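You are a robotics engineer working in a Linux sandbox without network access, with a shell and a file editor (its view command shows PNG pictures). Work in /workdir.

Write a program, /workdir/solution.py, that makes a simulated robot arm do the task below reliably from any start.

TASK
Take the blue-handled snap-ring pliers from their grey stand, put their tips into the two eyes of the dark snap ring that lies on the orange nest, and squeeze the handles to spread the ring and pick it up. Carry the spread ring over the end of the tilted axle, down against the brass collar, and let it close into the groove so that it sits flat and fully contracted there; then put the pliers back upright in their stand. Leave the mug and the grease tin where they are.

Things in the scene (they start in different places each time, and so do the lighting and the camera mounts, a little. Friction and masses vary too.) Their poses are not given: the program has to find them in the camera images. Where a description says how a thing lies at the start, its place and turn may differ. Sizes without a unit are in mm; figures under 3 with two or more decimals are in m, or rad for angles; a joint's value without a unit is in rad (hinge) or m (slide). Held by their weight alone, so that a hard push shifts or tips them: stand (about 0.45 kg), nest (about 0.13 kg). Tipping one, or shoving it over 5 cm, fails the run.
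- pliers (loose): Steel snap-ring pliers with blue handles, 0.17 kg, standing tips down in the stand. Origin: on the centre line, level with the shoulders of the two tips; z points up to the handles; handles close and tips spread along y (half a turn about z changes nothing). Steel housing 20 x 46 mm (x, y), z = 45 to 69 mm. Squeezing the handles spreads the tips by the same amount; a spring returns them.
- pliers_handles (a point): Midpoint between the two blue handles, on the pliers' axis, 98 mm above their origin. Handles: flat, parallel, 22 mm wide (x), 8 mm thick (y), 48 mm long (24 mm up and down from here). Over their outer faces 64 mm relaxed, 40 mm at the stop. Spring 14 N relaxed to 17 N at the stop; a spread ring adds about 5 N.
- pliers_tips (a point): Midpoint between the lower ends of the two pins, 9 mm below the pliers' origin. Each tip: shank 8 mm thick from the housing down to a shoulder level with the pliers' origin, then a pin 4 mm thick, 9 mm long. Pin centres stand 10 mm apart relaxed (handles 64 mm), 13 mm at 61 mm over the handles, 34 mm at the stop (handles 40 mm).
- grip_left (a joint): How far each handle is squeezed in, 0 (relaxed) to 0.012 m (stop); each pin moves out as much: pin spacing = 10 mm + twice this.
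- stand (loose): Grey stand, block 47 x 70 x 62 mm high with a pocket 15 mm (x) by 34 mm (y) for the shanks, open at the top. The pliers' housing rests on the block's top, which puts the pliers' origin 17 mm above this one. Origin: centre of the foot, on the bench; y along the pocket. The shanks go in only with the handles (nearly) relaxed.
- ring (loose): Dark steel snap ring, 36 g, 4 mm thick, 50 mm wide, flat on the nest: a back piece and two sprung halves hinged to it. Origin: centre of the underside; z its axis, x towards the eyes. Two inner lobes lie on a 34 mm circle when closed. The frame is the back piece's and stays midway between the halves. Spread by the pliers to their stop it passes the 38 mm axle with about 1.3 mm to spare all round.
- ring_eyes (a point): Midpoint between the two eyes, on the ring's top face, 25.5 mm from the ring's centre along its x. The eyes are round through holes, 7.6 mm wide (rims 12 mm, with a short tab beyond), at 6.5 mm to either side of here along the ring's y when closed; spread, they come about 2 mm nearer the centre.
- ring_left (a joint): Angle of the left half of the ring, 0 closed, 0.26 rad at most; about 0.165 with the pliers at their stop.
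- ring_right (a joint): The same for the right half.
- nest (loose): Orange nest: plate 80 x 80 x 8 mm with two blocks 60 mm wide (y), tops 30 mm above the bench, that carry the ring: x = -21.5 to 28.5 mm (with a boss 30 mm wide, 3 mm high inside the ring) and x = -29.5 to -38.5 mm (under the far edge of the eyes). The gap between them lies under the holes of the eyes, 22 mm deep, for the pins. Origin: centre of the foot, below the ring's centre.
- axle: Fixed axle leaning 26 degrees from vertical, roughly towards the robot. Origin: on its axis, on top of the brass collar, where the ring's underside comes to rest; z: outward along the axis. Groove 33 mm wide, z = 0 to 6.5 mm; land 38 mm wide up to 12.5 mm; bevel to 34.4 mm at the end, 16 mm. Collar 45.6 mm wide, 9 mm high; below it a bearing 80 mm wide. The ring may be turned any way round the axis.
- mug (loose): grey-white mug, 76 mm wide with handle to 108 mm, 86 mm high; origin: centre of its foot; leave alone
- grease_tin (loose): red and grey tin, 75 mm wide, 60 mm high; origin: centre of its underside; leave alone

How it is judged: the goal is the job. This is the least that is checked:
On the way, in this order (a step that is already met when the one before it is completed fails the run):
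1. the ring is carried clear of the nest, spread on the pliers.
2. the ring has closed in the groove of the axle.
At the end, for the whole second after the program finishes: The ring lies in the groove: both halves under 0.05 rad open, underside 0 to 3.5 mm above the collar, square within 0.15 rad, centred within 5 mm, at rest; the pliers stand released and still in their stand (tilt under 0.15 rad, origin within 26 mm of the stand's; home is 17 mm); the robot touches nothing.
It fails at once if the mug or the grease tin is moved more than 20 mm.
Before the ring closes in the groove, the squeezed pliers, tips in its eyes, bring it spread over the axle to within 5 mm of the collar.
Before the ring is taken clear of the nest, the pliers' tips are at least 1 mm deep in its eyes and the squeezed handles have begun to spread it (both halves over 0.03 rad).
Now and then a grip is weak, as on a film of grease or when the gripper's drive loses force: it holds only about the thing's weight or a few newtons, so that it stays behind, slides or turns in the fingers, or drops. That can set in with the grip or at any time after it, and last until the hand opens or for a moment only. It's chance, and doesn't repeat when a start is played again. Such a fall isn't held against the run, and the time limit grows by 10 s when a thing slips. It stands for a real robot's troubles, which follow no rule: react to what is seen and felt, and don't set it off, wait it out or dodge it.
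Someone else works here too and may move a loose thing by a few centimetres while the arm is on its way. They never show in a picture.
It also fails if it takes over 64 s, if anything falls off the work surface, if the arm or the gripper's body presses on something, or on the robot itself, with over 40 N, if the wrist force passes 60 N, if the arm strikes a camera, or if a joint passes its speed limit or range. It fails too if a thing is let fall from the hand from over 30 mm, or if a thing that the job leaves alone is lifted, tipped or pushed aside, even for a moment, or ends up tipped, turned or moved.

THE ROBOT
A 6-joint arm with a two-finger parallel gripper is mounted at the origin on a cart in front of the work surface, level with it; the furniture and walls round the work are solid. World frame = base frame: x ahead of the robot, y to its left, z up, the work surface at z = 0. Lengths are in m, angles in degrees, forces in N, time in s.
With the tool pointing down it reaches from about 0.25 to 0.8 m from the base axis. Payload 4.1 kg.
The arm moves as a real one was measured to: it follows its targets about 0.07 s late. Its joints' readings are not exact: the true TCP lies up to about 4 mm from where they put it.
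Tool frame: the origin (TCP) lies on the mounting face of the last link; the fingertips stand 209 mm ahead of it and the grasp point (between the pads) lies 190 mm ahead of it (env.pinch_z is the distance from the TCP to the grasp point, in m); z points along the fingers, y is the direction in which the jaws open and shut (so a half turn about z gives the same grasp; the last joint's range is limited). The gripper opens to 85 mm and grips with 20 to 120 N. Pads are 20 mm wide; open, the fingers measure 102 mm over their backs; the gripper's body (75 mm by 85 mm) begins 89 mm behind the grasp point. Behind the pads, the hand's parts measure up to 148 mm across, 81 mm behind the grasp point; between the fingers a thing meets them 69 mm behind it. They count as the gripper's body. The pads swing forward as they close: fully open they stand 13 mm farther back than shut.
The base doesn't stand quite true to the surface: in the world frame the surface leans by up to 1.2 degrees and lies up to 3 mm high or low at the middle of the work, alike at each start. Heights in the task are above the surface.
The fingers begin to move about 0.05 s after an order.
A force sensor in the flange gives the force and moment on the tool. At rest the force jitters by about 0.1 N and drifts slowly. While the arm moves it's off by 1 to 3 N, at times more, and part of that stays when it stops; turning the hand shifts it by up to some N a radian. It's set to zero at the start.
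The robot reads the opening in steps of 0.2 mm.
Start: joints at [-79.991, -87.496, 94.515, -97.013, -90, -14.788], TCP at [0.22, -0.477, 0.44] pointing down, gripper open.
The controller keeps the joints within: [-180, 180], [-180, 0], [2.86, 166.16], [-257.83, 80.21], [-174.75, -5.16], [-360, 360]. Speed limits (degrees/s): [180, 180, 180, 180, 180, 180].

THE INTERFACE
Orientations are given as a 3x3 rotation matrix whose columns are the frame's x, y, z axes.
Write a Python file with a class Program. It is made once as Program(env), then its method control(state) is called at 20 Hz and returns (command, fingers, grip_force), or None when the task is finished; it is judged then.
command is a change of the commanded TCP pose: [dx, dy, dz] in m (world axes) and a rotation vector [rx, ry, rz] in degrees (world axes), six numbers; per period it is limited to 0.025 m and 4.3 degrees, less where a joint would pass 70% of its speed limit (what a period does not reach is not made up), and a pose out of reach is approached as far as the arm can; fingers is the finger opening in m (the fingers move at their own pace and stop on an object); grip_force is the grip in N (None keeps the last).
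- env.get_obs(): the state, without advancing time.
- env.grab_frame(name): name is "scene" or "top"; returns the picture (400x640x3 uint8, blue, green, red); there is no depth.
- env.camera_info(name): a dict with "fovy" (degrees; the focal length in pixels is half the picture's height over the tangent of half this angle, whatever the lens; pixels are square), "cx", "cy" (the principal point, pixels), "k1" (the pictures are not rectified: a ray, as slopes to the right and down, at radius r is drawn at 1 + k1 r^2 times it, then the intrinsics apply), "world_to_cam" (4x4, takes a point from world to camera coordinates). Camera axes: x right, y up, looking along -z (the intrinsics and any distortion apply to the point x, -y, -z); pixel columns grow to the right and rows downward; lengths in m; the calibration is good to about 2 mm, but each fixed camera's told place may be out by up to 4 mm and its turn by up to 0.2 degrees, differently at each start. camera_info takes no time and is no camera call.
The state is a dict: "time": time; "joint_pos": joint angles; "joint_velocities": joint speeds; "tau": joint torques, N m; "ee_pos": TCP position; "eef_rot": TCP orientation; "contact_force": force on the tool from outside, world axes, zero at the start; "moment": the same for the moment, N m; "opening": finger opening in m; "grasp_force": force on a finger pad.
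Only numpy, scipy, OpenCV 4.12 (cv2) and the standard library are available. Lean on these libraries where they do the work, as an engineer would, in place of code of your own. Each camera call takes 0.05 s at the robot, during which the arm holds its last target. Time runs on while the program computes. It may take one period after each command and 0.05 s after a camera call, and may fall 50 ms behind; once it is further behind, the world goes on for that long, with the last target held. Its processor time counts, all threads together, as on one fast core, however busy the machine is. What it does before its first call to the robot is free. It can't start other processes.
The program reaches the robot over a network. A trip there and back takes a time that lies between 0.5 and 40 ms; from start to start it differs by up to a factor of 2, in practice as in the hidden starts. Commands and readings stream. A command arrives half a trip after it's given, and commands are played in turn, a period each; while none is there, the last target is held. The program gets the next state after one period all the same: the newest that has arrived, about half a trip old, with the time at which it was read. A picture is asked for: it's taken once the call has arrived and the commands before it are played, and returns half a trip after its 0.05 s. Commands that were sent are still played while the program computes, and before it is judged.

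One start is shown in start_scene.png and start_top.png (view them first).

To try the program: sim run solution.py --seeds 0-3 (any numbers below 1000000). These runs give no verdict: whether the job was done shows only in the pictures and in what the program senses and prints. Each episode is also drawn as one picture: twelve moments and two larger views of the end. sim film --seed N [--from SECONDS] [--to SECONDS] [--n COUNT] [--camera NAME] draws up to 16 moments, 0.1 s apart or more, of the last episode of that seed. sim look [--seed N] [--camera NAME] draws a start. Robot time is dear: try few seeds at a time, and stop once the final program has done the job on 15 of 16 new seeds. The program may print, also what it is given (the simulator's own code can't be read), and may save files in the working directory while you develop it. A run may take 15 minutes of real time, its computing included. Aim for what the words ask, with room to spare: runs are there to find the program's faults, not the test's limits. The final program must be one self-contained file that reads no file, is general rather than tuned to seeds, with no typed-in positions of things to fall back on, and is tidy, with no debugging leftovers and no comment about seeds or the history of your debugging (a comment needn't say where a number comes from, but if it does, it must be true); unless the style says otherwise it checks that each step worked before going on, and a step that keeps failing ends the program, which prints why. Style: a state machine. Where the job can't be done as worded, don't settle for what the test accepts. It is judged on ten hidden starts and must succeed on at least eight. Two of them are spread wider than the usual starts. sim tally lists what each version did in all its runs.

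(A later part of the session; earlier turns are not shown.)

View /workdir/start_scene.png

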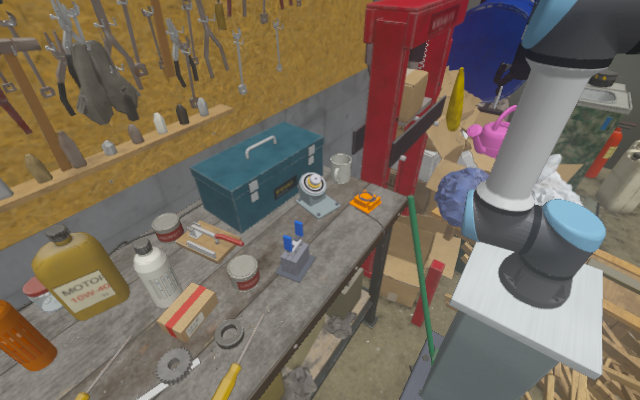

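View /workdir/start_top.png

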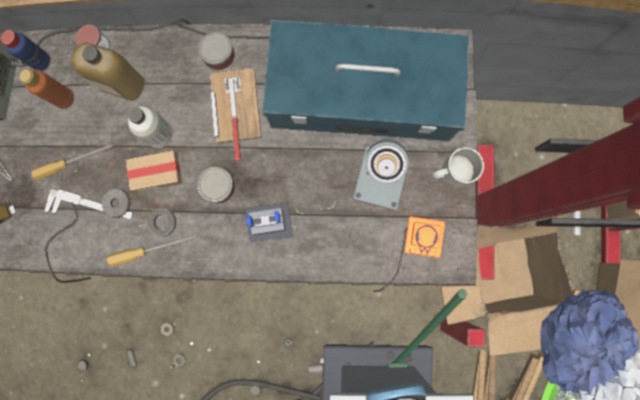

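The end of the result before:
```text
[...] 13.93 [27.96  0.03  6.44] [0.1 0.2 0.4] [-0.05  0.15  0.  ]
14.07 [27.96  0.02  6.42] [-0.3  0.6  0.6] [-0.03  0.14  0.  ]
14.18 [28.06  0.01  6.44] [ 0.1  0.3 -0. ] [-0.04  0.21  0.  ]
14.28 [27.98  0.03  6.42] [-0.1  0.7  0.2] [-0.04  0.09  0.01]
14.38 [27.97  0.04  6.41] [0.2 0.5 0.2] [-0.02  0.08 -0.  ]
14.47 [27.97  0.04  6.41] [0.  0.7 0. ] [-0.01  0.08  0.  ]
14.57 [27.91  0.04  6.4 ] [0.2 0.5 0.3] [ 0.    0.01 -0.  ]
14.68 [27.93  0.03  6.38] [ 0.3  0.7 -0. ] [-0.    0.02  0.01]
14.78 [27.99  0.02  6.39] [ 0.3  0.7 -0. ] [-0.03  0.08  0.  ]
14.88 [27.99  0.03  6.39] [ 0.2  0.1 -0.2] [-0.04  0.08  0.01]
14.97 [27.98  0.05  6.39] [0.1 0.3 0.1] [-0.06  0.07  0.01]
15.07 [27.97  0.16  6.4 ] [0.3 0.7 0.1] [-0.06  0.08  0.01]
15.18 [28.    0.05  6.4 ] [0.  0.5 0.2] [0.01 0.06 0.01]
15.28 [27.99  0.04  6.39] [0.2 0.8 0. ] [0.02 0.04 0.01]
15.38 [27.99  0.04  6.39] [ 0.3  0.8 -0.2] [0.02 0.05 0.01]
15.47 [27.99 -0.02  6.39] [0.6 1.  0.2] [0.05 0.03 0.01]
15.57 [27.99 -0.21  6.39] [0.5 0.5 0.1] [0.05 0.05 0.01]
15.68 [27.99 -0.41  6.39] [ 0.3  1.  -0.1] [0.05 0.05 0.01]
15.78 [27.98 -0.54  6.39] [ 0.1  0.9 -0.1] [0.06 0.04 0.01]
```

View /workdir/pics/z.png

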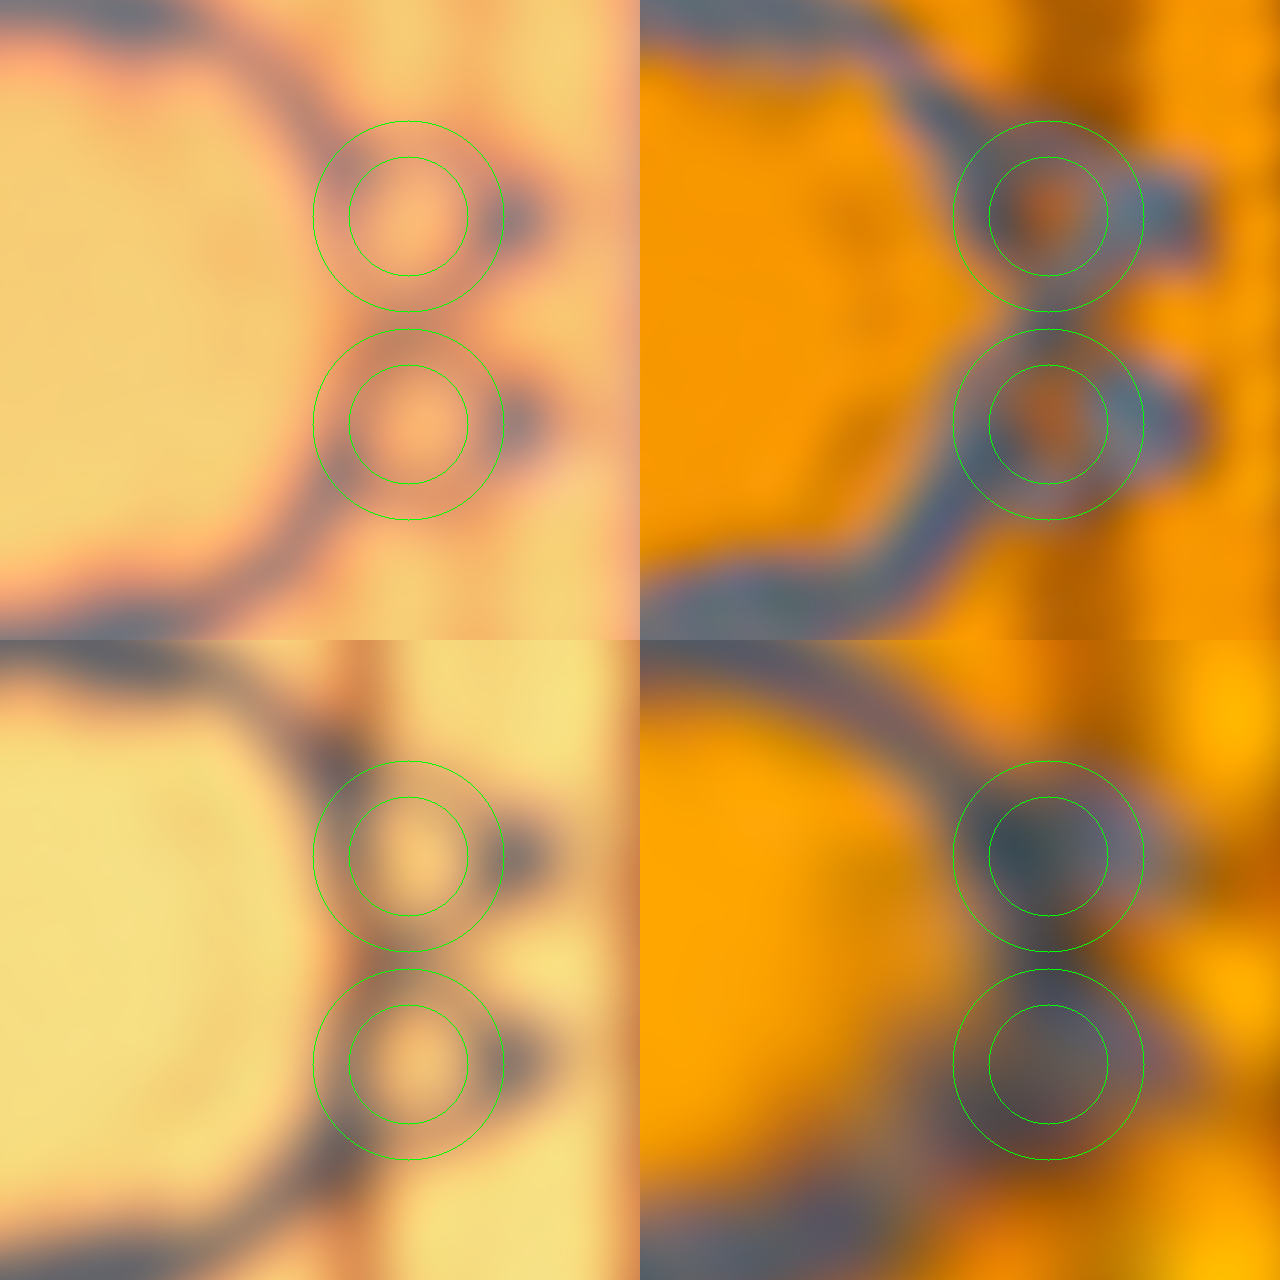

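```bash
cd /workdir; cat > t8.py <<'E'
from off import *
ANG=[180,157,133,108,83,58,40]
K=dict(**{f'r{i}':23.2 for i in range(7)},w=1.2,li=18,l0=58,l1=106,ex=25.5,ei=4.1,eo=6,t=8.8,tw=2,jx=21,jy=10,z0=0,z1=4,pw=40,p0=4.3,p1=8,b0=-28.5,b1=21.5,b2=29.5,b3=38.5,by=30)
def RS():
    k=K;P=[];zs=(k['z0'],k['z1'])
    for s in(-1,1):
        N=np.array([(k[f'r{i}']*np.cos(a*DEG),s*k[f'r{i}']*np.sin(a*DEG)) for i,a in enumerate(ANG)]+[(k['jx'],s*k['jy'])])[::-s];U=N/norm(N,axis=1,keepdims=True)*k['w']
        P+=[Prism('steel',10,[N[i]-U[i],N[i]+U[i],N[i+1]+U[i+1],N[i+1]-U[i+1]],zs) for i in range(7)]
        e=shift(k['ex'],s*6.5)
        P+=arc('steel',10,(k['li'],22.5),(s*k['l0'],s*k['l1']),2,zs,SAME)+arc('steel',10,(k['ei'],k['eo']),(0,360),8,zs,e)+[box('steel',10,(5,k['t']),(-k['tw'],k['tw']),zs,e)]
    return [Shape([box("plate",0,(-k['pw'],k['pw']),(-k['pw'],k['pw']),(k['p0'],k['p1'])),box("block",1,(k['b0'],k['b1']),(-k['by'],k['by']),(k['p1'],30)),box("block",1,(k['b2'],k['b3']),(-k['by'],k['by']),(k['p1'],30)),NEST_PARTS[3]]),Shape(P)]
def sh(a,d):
    K[a]+=d;r=RS();K[a]-=d;return r
V=[]
for i in range(8):
    w,_=run(i)
    for n in('top','scene'):
        if(i,n)==(7,'scene'):continue
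        T=inv(w.belief[n])@w.nest();V.append([i,Window(w.cameras[n],w.pictures[n],None,[(NEST,T)],[]),T])
K0=dict(K);keys=list(K);N=len(keys);G=np.zeros((8,3))
lay=lambda s,T,x:list(zip(s,[T,T@shift(x[0],x[1],30)@turn(Z,x[2]*DEG*2)]))
for it in range(9):
    H=np.diag([1500.]*N+[20000,20000,100]*8);B=np.r_[[1500.*(K0[k]-K[k]) for k in keys],(-G*[20000,20000,100]).ravel()];tiles=[];out=[];s=RS();ss=[(sh(a,.5),sh(a,-.5)) for a in keys];E=[]
    for v in V:
        j,win,T=v;x=G[j];c=win.cover(lay(s,T,x));pt=win.painter(c,win.visible*1.);e=win.seen-pt(c);wt=np.repeat((1/(1+(e**2).mean(-1)/25**2)).ravel(),3);E.append(e.std())
        D=lambda a,b:pt(win.cover(a)-win.cover(b)).ravel()
        J=[D(lay(s,T@M,x),lay(s,T@inv(M),x)) for M in(shift(.5),shift(0,.5),turn(Z,DEG))]+[D(lay(a,T,x),lay(b,T,x)) for a,b in ss]+[D(lay(s,T,x+d),lay(s,T,x-d)) for d in np.eye(3)*.5]
        J=np.array(J,float).T;h=(J.T*wt)@J;gg=(J.T*wt)@e.ravel();Q=h[3:,:3]@inv(h[:3,:3]);ix=np.r_[:N,N+3*j:N+3*j+3];H[np.ix_(ix,ix)]+=h[3:,3:]-Q@h[:3,3:];B[ix]+=gg[3:]-Q@gg[:3];out.append((v,h,gg,ix))
    d=np.linalg.solve(H,B)
    for a,u in zip(keys,d):K[a]+=u
    G+=d[N:].reshape(8,3)
    for v,h,gg,ix in out:q=np.linalg.solve(h[:3,:3],gg[:3]-h[:3,3:]@d[ix]);v[2]=v[2]@shift(*q[:2])@turn(Z,2*DEG*q[2])
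    print(np.mean(E))
print({a:round(float(v),1) for a,v in K.items()});print(G*[1,1,2])
E
OMP_NUM_THREADS=1 python3 t8.py; python3 show.py 1a i 15 20
```

View /workdir/pics/z.png

```text
7.93899
7.147924
7.0333843
7.0083227
7.0095716
6.992179
7.0039396
6.9945903
6.996417
{'r0': 23.9, 'r1': 23.3, 'r2': 23.1, 'r3': 23.0, 'r4': 22.9, 'r5': 22.7, 'r6': 23.2, 'w': 1.2, 'li': 18.3, 'l0': 58.7, 'l1': 105.6, 'ex': 25.9, 'ei': 4.5, 'eo': 5.4, 't': 8.3, 'tw': 2.0, 'jx': 21.2, 'jy': 8.8, 'z0': 1.5, 'z1': 5.6, 'pw': 40.1, 'p0': 5.4, 'p1': 8.4, 'b0': -27.5, 'b1': 20.5, 'b2': 29.1, 'b3': 37.9, 'by': 28.8}
[[-0.01  0.28 -2.  ]
 [ 0.04 -0.15  0.94]
 [-0.07  0.51 -0.2 ]
 [-0.09 -0.13 -2.13]
 [ 0.03 -0.04  1.12]
 [ 0.03 -0.03  0.32]
 [ 0.01  0.03  0.52]
 [-0.03 -0.2  -1.02]]
```

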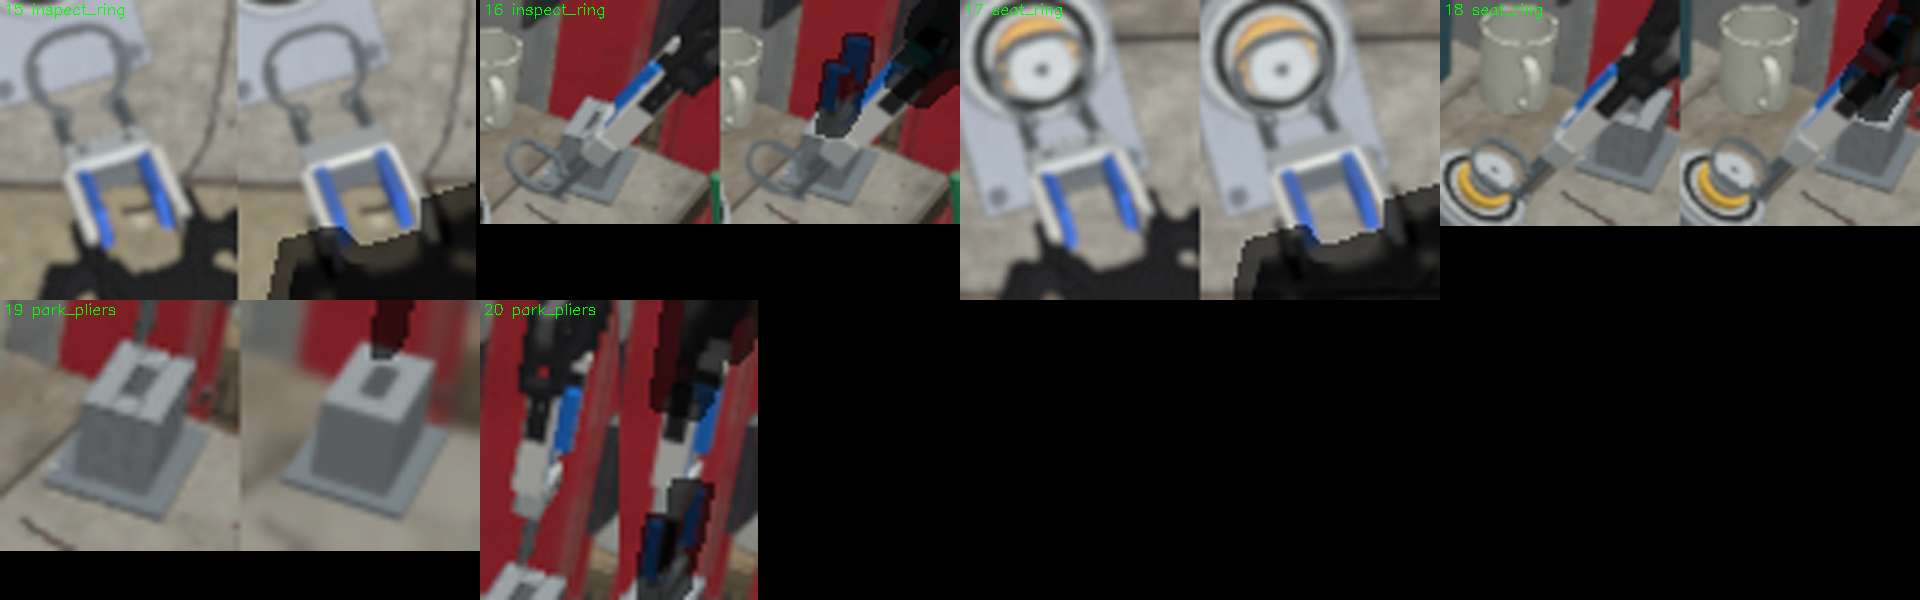

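```bash
cd /workdir; sed -i 's/sq=(64-g)\/2/sq=(64-g-1.3)\/2/; s/f=side@shift(y=g\/2)/f=side@shift(y=(g+1.3)\/2)/; s/(.0.,0,slice/("0a",0,slice/; s/(.1.,1,slice/("1a",1,slice/' t6.py; OMP_NUM_THREADS=1 python3 t6.py; grep -n "" solution.py | sed -n '/^[0-9]*:def ring_parts/,/lru_cache/p'
```

```text
{'px': 9.5, 'p1': 0.9, 'pz0': -21.1, 'pz1': 39.2, 'fx': 9.7, 'f1': 6.9, 'fz0': -19.0, 'fz1': 46.0, 'lx': 6.6, 'l1': 12.5, 'lz0': 21.7, 'hx': 10.3, 'hy': 3.1, 'hz': 23.0, 'hc': 1.4, 'bx': 10.0, 'by': 22.1, 'bz': 11.3, 'bc': 1.6, 'sr': 3.7, 'sz': 1.0, 'ax': 5.5, 'a0': 8.4, 'az0': 70.9, 'az1': 75.6, 'rr': 3.1, 'ry': 12.0, 'rz': 56.8, 'rx': 10.7, 'pr': 1.6, 'pz': -7.6} [array([-2.75,  2.25, -0.1 ]), array([ 0.91,  2.06, -1.84]), array([ 0.26,  2.23, -0.78]), array([-1.84,  3.21, -0.67])]
[('near', -0.2), ('near', -0.0), ('near', -0.3), ('near', 0.2), ('near', 0.4), ('tilt', -0.4), ('tilt', 0.3), ('tilt', -0.0), ('near', -0.2), ('near', 0.3), ('low', 0.1), ('low', -0.0), ('low', -0.1), ('reach_for_pliers', 0.0), ('inspect_pliers', -0.1), ('enter_eyes', 0.1), ('reach_for_pliers', 0.0), ('inspect_pliers', 0.0), ('enter_eyes', -0.0), ('reach_for_pliers', 0.0), ('inspect_pliers', -0.1), ('enter_eyes', 0.0)]
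172:def ring_parts(angle, frame):
173:    parts, zs = [], (0, RING_THICKNESS)
174:    for side in (-1, 1):
175:        half = frame @ shift(-25) @ turn(Z, side * angle) @ shift(25)
176:        eye = half @ shift(EYES_CLOSED, side * 6.5)
177:        parts += arc("steel", 10, (22, 24.4), (side * 27, side * 180), 8, zs, half)
178:        parts += arc("steel", 10, (18, 22), (side * 58, side * 106), 2, zs, half)
179:        parts += arc("steel", 10, (4.1, 6), (0, 360), 8, zs, eye)
180:        parts.append(box("steel", 10, (5, 8.8), (-2, 2), zs, eye))
181:    return parts
182:
183:
184:@lru_cache
```

```bash
cd /workdir; python3 - <<'E'
from ed import *
between('def ring_parts','@lru_cache\ndef ring_shape','''def ring_parts(angle, frame):
    centre_line = np.array([(21.2, 8.8), (17.8, 14.9), (12, 19.3), (2.8, 22.7),
                            (-7.1, 21.9), (-15.8, 16.9), (-21.4, 9.1), (-23.9, 0)])
    parts, zs = [], (1, 5)  # as it shows in the pictures
    for side in (-1, 1):
        half = frame @ shift(-25) @ turn(Z, side * angle) @ shift(25)
        eye = half @ shift(EYES_CLOSED, side * 6.5)
        line = (centre_line * (1, side))[::side]
        parts += [Prism("steel", 10, [0.95 * p, 1.05 * p, 1.05 * q, 0.95 * q], zs, half)
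                  for p, q in zip(line, line[1:])]
        parts += arc("steel", 10, (18.3, 22.5), (side * 59, side * 106), 2, zs, half)
        parts += arc("steel", 10, (4.4, 5.5), (0, 360), 8, zs, eye)
        parts.append(box("steel", 10, (5, 8.5), (-2, 2), zs, eye))
    return parts


''')
edit('85.0, 64.0, 61.0, 40.0  # finger openings','85.0, 64.0, 59.8, 40.0','(-6.6, 6.6), (-9.6, 9.6), (71.7, 73.8)','(-5.8, 5.8), (-9.8, 9.8), (71, 75)','18.4 - squeeze','18.2 - squeeze','(10.4, 2.9, 23.4)','(10.3, 3.1, 23.2)','(10, 22.2, 11.1)','(10, 22.1, 11.3)',
'(-9.2, 9.2), (0, 1.4)','(-9.5, 9.5), (0, 0.9)','(1.4, 7.5)','(0.9, 6.9)','(7.5, 13)','(6.9, 12.5)',
'(4.3, 8))','(5, 8))','(-28.5, 21.5), (-30, 30), (8, NEST_HEIGHT)','(-27.6, 20.6), (-29, 29), (8, 29.6)','(29.5, 38.5), (-30, 30), (8, NEST_HEIGHT)','(29.2, 37.9), (-29, 29), (8, 29.6)',
'max(opening, STOP) / 2','opening / 2')
between('OPEN, RELAXED, HOLD','GRIP_FORCE','''RELAXED, STOP = 64.0, 40.0  # width over the handles
PAD_YIELD = 1.1         # the pads give this much under the handles' spring
OPEN = 85.0
HOLD = 61.0 - PAD_YIELD  # puts the pins as far apart as the closed ring's eyes
CLAMP = 36.0            # past the pliers' stop, for a firm grip
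''')
edit('NEST_HEIGHT = 30.0\n','STAND_HEIGHT = 62.0\nNEST_HEIGHT = 30.0\n')
between('MOUNT_PROBES =','# ------------------------------------------------------------','''MOUNT_PROBES = np.r_[probes((circle(31, 12), 0, -2), (circle(38, 12), 0, 1), (circle(10, 4), 25, 1),
                            frame=BEARING_FACE),
                     probes(([(67, -40), (67, 40)], 13, -0.5),
                            ([(67, -28), (67, 28), (54, -42), (54, 42)], 10, 0.5))]
STAND_POINTS = MM * np.array(
    [(x, y, z) for x in np.linspace(-20, 20, 5) for y in np.linspace(-31, 31, 7) for z in (12, 32, 50, 62)
     if abs(x) > 15 or abs(y) > 25]
    + [(x, y, 8) for x in np.linspace(-32, 32, 5) for y in np.linspace(-42, 42, 7)
       if abs(x) > 30 or abs(y) > 40])
HANDLE_POINTS = MM * np.array([(x, y, z) for x in (-7, 7) for y in (-25, 25) for z in (79, 92, 105, 118)])
STEEL_POINTS = MM * np.array([(x, y, z) for x in (-6, 6) for y in (-18, 0, 18) for z in (50, 64)])
RING_BACK_POINTS = probes((circle(23.2, 24)[8:17], 3, 1))[:, :3]


''')
between('def probes(','HANDLE_SPOTS =','''def probes(*groups, frame=SAME):
    """Rows of x, y, z (m) and weight, from groups of (outline, height, total weight)."""
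    rows = np.array([(x * MM, y * MM, z * MM, weight / len(outline))
                     for outline, z, weight in groups for x, y in outline])
    return np.c_[apply(frame, rows[:, :3]), rows[:, 3]]


''')
between('BENCH = pose','# ------------------------------------------------------------','')
edit('class Failure(Exception):','''# The middle of the work surface, which leans a little in the robot's frame.
BENCH = pose((0.55, 0.16, 0.002), np.array([-0.9, 0.25, 0]) * DEG)
FACING_ROBOT = turn(Z, np.pi)


class Failure(Exception):''','"residual noise misfit")\n\n\n','"residual noise misfit")\n\n',
'''def difference(goal''','''def separation(a, b):
    """How far two poses differ, in mm; a turn counts by what it does 50 mm out."""
    return norm(offset(a, b)) + 50 * norm(rotvec_of(inv(a) @ b))


def difference(goal''',
'''self.held_pliers() @ self.belief["hang"]''','''self.held_pliers() @ self.belief["hang"] @ shift(-EYES_SPREAD)''',
'''        return max(round(self.arm.opening), STOP)''','''        """The width between the pads, to half a millimetre."""
        return max(round(2 * (self.arm.opening + PAD_YIELD * self.arm.grips())) / 2, STOP)''',
'''        self.belief.reset("stand", found, doubt''','''        if found[0, 0] > 0:
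            found = found @ turn(Z, np.pi)
        self.belief.reset("stand", found, doubt''',
'''        facing, reach = turn(Z, np.pi), (180, 360)
''','''        facing, reach = FACING_ROBOT, (180, 360)
''')
between('        self.first_pliers =','# ------------------------------------------------------------','''        self.first_pliers = (pliers_shape(RELAXED, False), self.parked_pliers())
        self.first_stand = self.stand()

    def follow(self, name, found, place, bodies, hidden):
        """Check a loose thing against its rough new pose; returns how far it has moved, in mm."""
        before = self.belief[name]
        if norm(offset(before, found)) < 10:
            self.belief.loosen(name, doubt((0.2, 0.2, 0), (0, 0, 0.2)))
            if self.learn(self.sight("scene", bodies, hidden), gate=5):
                return 0
        place(found)
        self.learn(self.sight("scene", bodies, hidden, blurs=(2, 1.2, 0.7, 0.4)))
        return separation(before, self.belief[name])

    def follow_parked_pliers(self):
        found = self.find("pliers", ["scene"], blue, PLIERS_PROBES, 30, self.belief["stand"], (72, 72), [0], 15)
        return self.follow("stand", found, self.place_stand, self.stand_bodies(True), self.hand_layout(False))

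    def follow_nest(self):
        found = self.find("nest", ["scene"], orange, NEST_PROBES, 40, self.belief["nest"], (72, 72), [0], 30)
        return self.follow("nest", found, self.place_nest, self.nest_bodies(), self.hand_layout(True))

    def follow_empty_nest(self):
        found = self.find("nest", ["scene"], orange, NEST_PROBES, 30, self.belief["nest"], (72, 72), [0], 30)
        hidden = self.hand_layout(True) + [(ring_shape(SPREAD_ANGLE), self.held_ring())]
        return self.follow("nest", found, self.place_nest, self.nest_bodies()[:1], hidden)

    def follow_empty_stand(self):
        """The stand has no colour of its own, so it is known by how it looked in the first picture."""
        colours = self.sample("scene", self.backdrop("scene"), apply(self.first_stand, STAND_POINTS)[None])

        def score(points):
            return -np.abs(self.sample("scene", self.pictures["scene"], points) - colours).sum(-1).clip(0, 60).mean(-1)
        _, found = self.search(score, STAND_POINTS, self.belief["stand"], (72, 72), 4, [0])
        _, found = self.search(score, STAND_POINTS, found, (8, 8), 2, range(-30, 31, 5))
        return self.follow("stand", found, self.place_stand, self.stand_bodies(False), self.hand_layout(True))

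    def sight_hand(self, view, held, blurs=(1.2, 0.4)):
        fingers = Body(fingers_shape(self.gap()), self.pads, 0, [])
        hidden = [(hand_shape(self.gap()), self.pads()), self.first_pliers]
        if not held:
            hidden.append((pliers_shape(RELAXED, False), self.parked_pliers()))
        sighting = self.sight(view, [fingers, *held], hidden, True, blurs)
        sighting.noise[:2, :2] += 0.5 ** 2 * np.eye(2)  # the fingers' model is only rough
        return sighting

    def watch_fingers(self):
        self.learn(self.sight_hand("scene", [], (2, 1.2, 0.4)), gate=4)

    def note_grasp(self):
        """The fingers have centred the parked pliers and left them otherwise as they stood."""
        self.belief.reset("grip", shift(z=-GRIP_HEIGHT), doubt((5, 0.2, 5), (0.15, 0.4, 0.2)))
        self.belief.update(lambda: offset(self.parked_pliers(), self.held_pliers())[::2], np.diag([1, 0.5]) ** 2)

    def change(self, view):
        """How surely each pixel differs from the first picture, from 0 to 1."""
        return ((np.abs(self.pictures[view] - self.backdrop(view)).max(-1) - 8) / 16).clip(0, 1)

    def search_grip(self, views):
        """Another pose of the pliers in the fingers, if one explains the pictures clearly better."""
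        pin = 5 + (RELAXED - self.gap()) / 2
        steel = np.r_[STEEL_POINTS, MM * np.array([(0, y, z) for y in (-pin, pin) for z in range(4, 40, 6)])]
        maps = {view: (blurred(self.change(view), 0.7), blurred(blue(self.pictures[view]), 0.7) / 50)
                for view in views}
        pads = self.pads()

        def scores(grip, slides):
            return np.mean([self.sample(view, image, apply(pads, apply(grip, points) + slides)).mean(-1)
                            for view in views for image, points in zip(maps[view], (steel, HANDLE_POINTS))], axis=0)
        slides = MM * np.array([[(x, 0, z)] for x in range(-15, 16, 3) for z in range(-36, 19, 3)])
        grips = [turn(Y, angle * DEG) @ shift(z=-GRIP_HEIGHT) for angle in range(-60, 61, 3)]
        table = np.array([scores(grip, slides) for grip in grips]) - 3 * norm(slides[:, 0], axis=1)
        if table.max() < scores(self.belief["grip"], slides[:1] * 0)[0] + 0.15:
            return None
        turned, slid = np.unravel_index(table.argmax(), table.shape)
        return pose(slides[slid, 0]) @ grips[turned]

    def watch_pliers(self, views, with_ring=False):
        """Measure the pliers in the fingers; returns how far they have slipped, in mm."""
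        before = self.belief["grip"]
        self.belief.loosen("grip", doubt((0.15, 0.05, 0.15), (0, 0.1, 0)))
        held = [Body(pliers_shape(self.gap()), self.held_pliers, 60, [Y])]
        if with_ring:
            held.append(Body(ring_shape(SPREAD_ANGLE), self.held_ring, 2, [Y]))
        found = self.search_grip(views)
        if found is None and all(self.learn(self.sight_hand(view, held), gate=6) for view in views):
            return 0
        for _ in range(2):
            self.belief.reset("grip", self.belief["grip"] if found is None else found,
                              doubt((6, 0.3, 5), (0.15, 4, 0.2)))
            found = None
            for view in views:
                self.learn(self.sight_hand(view, held, (2, 1.2, 0.4)), gate=8)
        return separation(before, self.belief["grip"])

    def ring_is_held(self):
        around = [shift(x, y) for x in (-2, 0, 2) for y in (-2, 0, 2)]
        points = np.array([apply(self.held_ring() @ T, ring_shape(SPREAD_ANGLE).middles[::6]) for T in around])
        return max(self.sample(view, self.change(view), points).mean(-1).max() for view in self.cameras) > 0.45

    def ring_is_on_axle(self):
        """The ring's back shows dark against the collar and the bearing."""
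        darkening = grey(self.backdrop("top") - self.pictures["top"])
        return self.sample("top", darkening, apply(self.axle(), RING_BACK_POINTS)[None]).mean() > 12


''')
edit('least, around, reach, yaws):','least, around, reach, yaws, twist=45):','range(-45, 46, 3)','range(-twist, twist + 1, 3)',
'''    def pads_on_tcp''','''    def grips(self):
        return self.state["grasp_force"] > 5

    def pads_on_tcp''')
between('class Program:',None,'''class Dropped(Exception):
    """The pliers have left the fingers."""


class Program:
    """State machine: each state is a generator that yields once a period and returns the next state."""
    MAX_VISITS = 6
    MOVED = 3.0     # mm: a loose thing that has moved this far is approached anew
    SLIPPED = 4.0   # mm: pliers that have slipped this far are not held well enough
    # Where to try the pins, in mm from where the eyes are believed to be.
    TRIES = np.r_[[(0, 0)], circle(2.2, 6)[[0, 3, 1, 4, 2, 5]], circle(4.4, 12)[np.arange(12) * 5 % 12]]

    def __init__(self, env):
        self.arm = Arm(env)
        self.world = World(env, self.arm)
        self.machine = self.run()
        self.holding = self.ring_fitted = False
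        self.tries = 0

    def control(self, state):
        self.arm.read(state)
        try:
            if self.holding and state["grasp_force"] < 0.5:
                self.holding = False
                self.machine.throw(Dropped)
            else:
                next(self.machine)
        except StopIteration:
            return None
        return self.arm.command()

    def run(self):
        state, visits = self.survey, Counter()
        while state:
            visits[state] += 1
            try:
                if visits[state] > self.MAX_VISITS:
                    raise Failure("the step keeps failing")
                state = yield from state()
            except Dropped:
                state = self.find_dropped_pliers
            except Failure as failure:
                print(f"Stopped in {state.__name__}: {failure}")
                return
        print("Done: the ring is in the groove and the pliers are back in their stand")

    # Poses and motions that the states share.

    def carry(self, *goals, **pace):
        """Take the held pliers through these poses."""
        yield from self.arm.move(*map(self.world.tcp_for_pliers, goals), **pace)

    def travel(self, goal):
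        """Carry the pliers to a pose by a way that clears everything on the bench."""
        way = [self.world.held_pliers()]
        if norm((goal - way[0])[:2, 3]) > 40 * MM:
            for T in (way[0], goal):
                rise = TRAVEL_HEIGHT - offset(self.world.belief["bench"], T)[2]
                way += [shift(z=rise) @ T] * bool(rise > 5)
        yield from self.carry(*way[1:], goal)

    def viewpoint(self):
        """In front of the axle and leaning like it, the pliers show in both cameras."""
        return self.world.axle() @ shift(62, 0, 80)

    def around_handles(self, above):
        return self.world.tcp_for_pads(self.world.parked_pliers() @ shift(z=GRIP_HEIGHT + above), OPEN)

    def over_eyes(self, clearance):
        return self.world.lying_ring() @ shift(EYES_CLOSED, 0, RING_THICKNESS + PIN_LENGTH + clearance)

    def over_pocket(self, clearance):
        return self.world.stand() @ shift(z=STAND_HEIGHT + PIN_LENGTH + clearance)

    def ring_over(self, frame, height):
        """The pose of the pliers that puts the held ring on the frame's axis."""
        return frame @ shift(z=height) @ inv(self.world.held_ring()) @ self.world.held_pliers()

    def look_at_pliers(self, *views, with_ring=False):
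        """Whether they have slipped."""
        self.world.photograph(*views)
        return self.world.watch_pliers(views, with_ring) > self.SLIPPED

    @staticmethod
    def ring_resists(record, low, high):
        """Whether the pads felt more than the pliers' own spring between two openings."""
        opening, force = record[(record[:, 0] > low) & (record[:, 0] < high)].T
        spring = np.interp(opening + PAD_YIELD, (STOP, RELAXED), (17, 14))
        return len(force) > 0 and np.median(force - spring) > 1.2

    # The states.

    def survey(self):
        self.world.survey()
        goal = self.around_handles(above=80)
        inward = 0.36 / norm(goal[:2, 3]) - 1  # swing round close to the base, clear of the furniture
        yield from self.arm.move(pose((*goal[:2, 3] * inward, 0.03)) @ goal, goal, speed=0.55)
        return self.reach_for_pliers

    def reach_for_pliers(self):
        world = self.world
        world.photograph("scene")
        if world.follow_parked_pliers() > self.MOVED:
            yield from self.arm.move(self.around_handles(above=80))
            return self.reach_for_pliers
        world.watch_fingers()
        yield from self.arm.move(self.around_handles(above=60), self.around_handles(above=0))
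        return self.take_pliers

    def take_pliers(self):
        world, arm = self.world, self.arm
        yield from arm.squeeze(HOLD, rate=35)
        if not arm.grips() or arm.opening > RELAXED:
            return self.let_go
        world.note_grasp()
        self.holding = True
        yield from self.carry(world.held_pliers() @ shift(z=TRAVEL_HEIGHT - PARKED_HEIGHT))
        return self.park_pliers if self.look_at_pliers("scene") else self.inspect_pliers

    def inspect_pliers(self):
        yield from self.carry(self.viewpoint() @ shift(-25) @ turn(Y, 19 * DEG))
        return self.park_pliers if self.look_at_pliers("top", "scene") else self.approach_ring

    def approach_ring(self):
        yield from self.travel(self.over_eyes(25))
        if self.look_at_pliers("scene"):
            return self.park_pliers
        if self.world.follow_nest() > self.MOVED:
            self.tries = 0
            return self.approach_ring
        return self.enter_eyes

    def enter_eyes(self):
        """Lower the pins until the shoulders rest on the ring; a stop any higher is a miss."""
        world, arm = self.world, self.arm
        for _ in range(4):
            if self.tries == len(self.TRIES):
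                raise Failure("the pins do not find the eyes")
            yield from self.carry(self.over_eyes(2.5) @ shift(*self.TRIES[self.tries]))
            self.tries += 1
            touched = yield from arm.advance(15, -8 * world.lying_ring()[:3, 2], limit=2.5, give=2)
            shoulders = offset(world.lying_ring(), world.held_pliers())[2] - RING_THICKNESS
            if touched and shoulders < 2.5:
                world.feel_height(world.held_pliers, world.lying_ring, RING_THICKNESS)
                return self.spread_ring
            yield from arm.move(shift(z=PIN_LENGTH + 2.5 - shoulders) @ arm.target)
            if not touched:
                break
        world.belief.loosen("ring", doubt((0.5, 0.5, 0), (0, 0, 1)))
        return self.approach_ring

    def spread_ring(self):
        world, arm = self.world, self.arm
        arm.target = shift(z=0.2) @ arm.target
        record = yield from arm.squeeze(CLAMP, rate=25)
        if not self.ring_resists(record, 42, 50):
            return self.leave_ring
        self.tries = 0
        world.belief.reset("hang", shift(z=-RING_THICKNESS - 0.2), doubt((0.5, 0.4, 0.7), (0.5, 2, 0.5)))
        yield from self.travel(self.viewpoint())
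        return self.inspect_ring

    def inspect_ring(self):
        world = self.world
        slipped = self.look_at_pliers("top", "scene", with_ring=True)
        if not world.ring_is_held():
            raise Failure("the ring has come off the pliers")
        if slipped:
            return self.return_ring
        yield from self.carry(self.ring_over(world.axle(), 45), self.ring_over(world.axle(), AXLE_LENGTH + 8))
        return self.seat_ring

    def seat_ring(self):
        world, arm = self.world, self.arm
        if self.look_at_pliers("top", "scene", with_ring=True):
            yield from self.carry(world.held_pliers() @ shift(z=30))
            return self.return_ring
        yield from self.carry(self.ring_over(world.axle(), AXLE_LENGTH + 2))
        touched = yield from arm.advance(AXLE_LENGTH + 5, -9 * world.axle()[:3, 2], limit=4, give=2)
        height = offset(world.axle(), world.held_ring())[2]
        if touched and height < 2.5:
            return self.release_ring
        yield from self.carry(world.held_pliers() @ shift(z=AXLE_LENGTH + 8 - height), speed=0.03)
        world.belief.loosen("hang", doubt((0.5, 0.5, 1), (0.5, 4, 0.5)))
        return self.seat_ring

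    def release_ring(self):
        """A ring caught on the land stops following the pins early; in the groove it closes fully."""
        world, arm = self.world, self.arm
        record = yield from arm.squeeze(HOLD, rate=25)
        if not self.ring_resists(record, 50, 53):
            yield from arm.squeeze(CLAMP, rate=25)
            yield from arm.advance(5, -6 * world.axle()[:3, 2], limit=6, give=2)
            return self.release_ring
        yield from arm.advance(PIN_LENGTH + 3, 20 * world.axle()[:3, 2], limit=8, give=2)
        yield from self.carry(world.held_pliers() @ shift(15, 0, 55))
        world.photograph("top")
        if not world.ring_is_on_axle():
            raise Failure("the ring has not stayed in the groove")
        self.ring_fitted = True
        return self.park_pliers

    def park_pliers(self):
        world, arm = self.world, self.arm
        yield from self.travel(self.over_pocket(60))
        slipped = self.look_at_pliers("scene")
        if world.follow_empty_stand() > self.MOVED or slipped:
            return self.park_pliers
        yield from self.carry(self.over_pocket(5))
        for distance, speed, limit in ((12, 15, 4), (43, 45, 6), (12, 9, 2.5)):
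            if (yield from arm.advance(distance, -speed * world.stand()[:3, 2], limit, give=2)):
                break
        if offset(world.stand(), world.held_pliers())[2] > PARKED_HEIGHT + 12:
            yield from arm.move(shift(z=55) @ arm.target)
            return self.park_pliers
        return self.let_go

    def let_go(self):
        world, arm = self.world, self.arm
        self.holding = False
        yield from arm.squeeze(OPEN, rate=50)
        yield from arm.move(shift(z=85) @ arm.target)
        world.belief.reset("parked", shift(z=PARKED_HEIGHT), doubt((2, 3, 0.1), (0, 0, 4)))
        if not self.ring_fitted:
            yield from arm.move(self.around_handles(above=80))
            return self.reach_for_pliers
        world.photograph("scene")
        if world.follow_parked_pliers() > 15:
            raise Failure("the pliers do not stand in their stand")
        return None

    # Recoveries. A weak grip is renewed in the stand, so a held ring goes back on the nest first.

    def return_ring(self):
        world = self.world
        yield from self.travel(self.ring_over(world.nest(), NEST_HEIGHT + 50))
        slipped = self.look_at_pliers("scene", with_ring=True)
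        if world.follow_empty_nest() > self.MOVED or slipped:
            return self.return_ring
        yield from self.carry(self.ring_over(world.nest(), NEST_HEIGHT + 10))
        yield from self.arm.advance(15, -12 * world.nest()[:3, 2], limit=2.5, give=2)
        return self.leave_ring

    def leave_ring(self):
        yield from self.arm.squeeze(HOLD, rate=25)
        yield from self.arm.move(shift(z=15) @ self.arm.target, speed=0.03)
        self.world.belief.reset("ring", shift(z=NEST_HEIGHT), doubt((2, 2, 0), (0, 0, 4)))
        return self.park_pliers

    def find_dropped_pliers(self):
        yield from self.arm.wait()
        return self.let_go
''')
E
cat >> devtail.py <<'E'
def _spy(n):
    f=getattr(World,n)
    def g(s,*a,**k):
        t=time.process_time(); r=f(s,*a,**k); _say('  =',n,_six(r) if isinstance(r,np.ndarray) else r,'%.2fs'%(time.process_time()-t)); return r
    setattr(World,n,g)
for _n in('search_grip','watch_pliers','follow','ring_is_held','ring_is_on_axle'):_spy(_n)
E
cat >> show.py <<'E'
if m=='b':
    import re
    o=[]
    for l in L['txt']:
        w=l.split()
        if 'STATE' in l:o.append(f'{w[2]}@{w[0]}')
        elif 'ADV' in l:o.append('('+w[2][0]+' '+' '.join(re.sub(r'[\[\]]',' ',l).split()[3:6])+')') if w[2]=='True' else 0
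        elif 'GATED' in l:o.append('GATED'+w[1])
        elif ' = ' in l and w[3] not in('None','0','True'):o.append('<<'+' '.join(w[2:-1])[:60]+'>>')
        elif 'END' in l:o.append('\n   '+l)
    print(sys.argv[1],':',' '.join(o))
E
python3 go.py 0-5; for i in 0 1 2 3 4 5; do python3 show.py $i b; done
```

```text
seed 0: ran (32.91 s, 1.94 s of it while the program computed)
  peaks (forces smoothed over 0.04 s; joint_speed as a share of its limit): {'wrist_N': 8.38, 'joint_speed': 0.47}
    Done: the ring is in the groove and the pliers are back in their stand
seed 1: ran (51.34 s, 3.66 s of it while the program computed)
  peaks (forces smoothed over 0.04 s; joint_speed as a share of its limit): {'wrist_N': 6.24, 'joint_speed': 0.41}
    Stopped in seat_ring: the step keeps failing
seed 2: stopped at 64.00 s: out of time (64.0 s, 2.05 s of it while the program computed)
  peaks (forces smoothed over 0.04 s; joint_speed as a share of its limit): {'wrist_N': 9.12, 'joint_speed': 0.5}
seed 3: stopped at 64.00 s: out of time (64.0 s, 4.66 s of it while the program computed)
  peaks (forces smoothed over 0.04 s; joint_speed as a share of its limit): {'wrist_N': 5.86, 'joint_speed': 0.54}
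seed 4: ran (32.57 s, 1.81 s of it while the program computed)
  peaks (forces smoothed over 0.04 s; joint_speed as a share of its limit): {'wrist_N': 6.65, 'joint_speed': 0.51}
    Done: the ring is in the groove and the pliers are back in their stand
seed 5: ran (45.58 s, 1.46 s of it while the program computed)
  peaks (forces smoothed over 0.04 s; joint_speed as a share of its limit): {'wrist_N': 6.83, 'joint_speed': 0.57}
    Stopped in enter_eyes: the pins do not find the eyes
seed 0 drawn, picture: /workdir/pics/film_22_0.png
seed 1 drawn, picture: /workdir/pics/film_22_1.png
seed 2 drawn, picture: /workdir/pics/film_22_2.png
seed 3 drawn, picture: /workdir/pics/film_22_3.png
seed 4 drawn, picture: /workdir/pics/film_22_4.png
seed 5 drawn, picture: /workdir/pics/film_22_5.png
6 run
0 : survey@0.0 reach_for_pliers@3.0 take_pliers@4.1 inspect_pliers@6.0 approach_ring@7.8 enter_eyes@10.0 (T 25.48 0.03 14.12) (T 27.73 0.05 5.4) spread_ring@13.7 inspect_ring@16.5 seat_ring@18.0 (T 0.32 0.02 -2.59) release_ring@21.6 park_pliers@24.4 (T 0.08 0.02 17.2) let_go@29.8 
    31.5 END bench [550.   160.     2.15  -0.95   0.26   0.  ] joints [ 0.09  0.05 -0.   -0.01  0.1   0.01] mount [103.7   31.9    0.48]
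1 : survey@0.0 reach_for_pliers@2.8 take_pliers@3.9 inspect_pliers@5.9 approach_ring@7.4 enter_eyes@9.8 (T 25.51 0.02 12.82) (T 27.5 0.02 4.32) spread_ring@13.9 inspect_ring@17.0 seat_ring@18.6 seat_ring@23.8 seat_ring@29.1 seat_ring@34.3 seat_ring@39.5 seat_ring@44.7 
    49.9 END bench [550.   160.     2.3   -0.91   0.32  -0.  ] joints [ 0.14 -0.15  0.11  0.    0.01 -0.  ] mount [-20.54 -40.04   0.53]
2 : survey@0.0 reach_for_pliers@3.1 take_pliers@4.2 inspect_pliers@6.2 approach_ring@7.8 enter_eyes@9.9 (T 24.67 8.07 13.9) (T 26.9 8.04 13.9) (T 22.49 8.04 13.91) (T 25.82 9.96 5.1) spread_ring@16.8 leave_ring@18.0 park_pliers@20.3 (T 1.6 7.99 17.55) let_go@25.9 reach_for_pliers@28.1 take_pliers@29.2 inspect_pliers@31.2 approach_ring@32.8 enter_eyes@34.9 (T 22.82 6.09 13.16) (T 22.84 9.84 13.11) (T 25.06 6.05 13.12) (T 28.35 7.95 13.07) approach_ring@41.5 enter_eyes@42.2 (T 20.07 10.16 13.19) (T 26.15 4.16 13.17) (T 23.93 12.33 13.11) (T 21.75 4.14 13.13) approach_ring@48.9 enter_eyes@49.6 (T 27.67 10.16 12.86) (T 19.53 7.91 13.15) (T 27.73 5.74 13.14) (T 21.72 11.72 13.18) approach_ring@56.4 enter_eyes@57.1 (T 23.89 3.58 13.24) (T 26.36 11.69 4.36) spread_ring@61.3 leave_ring@62.5
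3 : survey@0.0 reach_for_pliers@3.0 take_pliers@4.1 inspect_pliers@6.0 approach_ring@7.6 enter_eyes@9.7 (T 27.58 5.32 13.75) (T 29.8 5.32 9.83) (T 25.37 5.29 13.78) (T 28.67 7.19 13.71) approach_ring@16.4 enter_eyes@17.0 (T 26.5 3.41 13.99) (T 26.47 7.2 13.8) (T 28.69 3.4 13.98) (T 32.01 5.3 10.01) approach_ring@23.7 enter_eyes@24.3 (T 23.78 7.51 13.81) (T 29.8 1.49 13.99) (T 27.55 9.68 13.45) (T 25.61 1.33 5.01) spread_ring@31.4 inspect_ring@34.2 seat_ring@35.7 seat_ring@40.9 GATEDfit#26 GATEDfit#28 GATEDfit#30 <<watch_pliers 1.1921374154079487>> seat_ring@46.9 seat_ring@52.1 seat_ring@57.4
4 : survey@0.0 reach_for_pliers@2.9 take_pliers@4.0 inspect_pliers@5.9 approach_ring@7.6 enter_eyes@9.8 (T 25.5 0.02 14.57) (T 27.76 0.03 5.92) spread_ring@13.4 inspect_ring@16.3 seat_ring@17.8 (T 0.34 0.02 -2.95) release_ring@21.4 park_pliers@24.2 (T 0.23 0.04 16.66) let_go@29.5 
    31.1 END bench [550.   160.     2.01  -0.99   0.3   -0.  ] joints [ 0.13 -0.01  0.12 -0.05  0.1   0.  ] mount [117.54 -12.28   0.36]
5 : survey@0.0 reach_for_pliers@3.5 take_pliers@4.6 inspect_pliers@6.6 approach_ring@8.1 enter_eyes@10.4 (T 20.33 9.74 13.34) (T 22.53 9.71 13.32) (T 18.12 9.7 13.35) (T 21.43 11.61 13.34) approach_ring@16.9 enter_eyes@17.6 (T 19.24 7.85 13.64) (T 19.23 11.61 13.62) (T 21.42 7.81 13.38) (T 24.71 9.7 13.33) approach_ring@24.1 enter_eyes@24.7 (T 16.54 11.96 13.64) (T 22.55 5.91 13.64) (T 20.34 14.1 13.66) (T 18.15 5.91 13.65) approach_ring@31.2 enter_eyes@31.9 (T 24.12 11.95 13.36) (T 15.94 9.71 13.68) (T 24.16 7.52 13.64) (T 18.13 13.53 13.31) approach_ring@38.5 enter_eyes@39.2 (T 20.41 5.4 13.69) (T 22.6 13.55 13.68) (T 16.6 7.55 13.66) 
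    44.2 END bench [550.   160.01   2.67  -0.94   0.27  -0.  ] joints [ 0.12 -0.06  0.09 -0.06  0.11 -0.  ] mount [ 47.11 -24.08   0.18]
```

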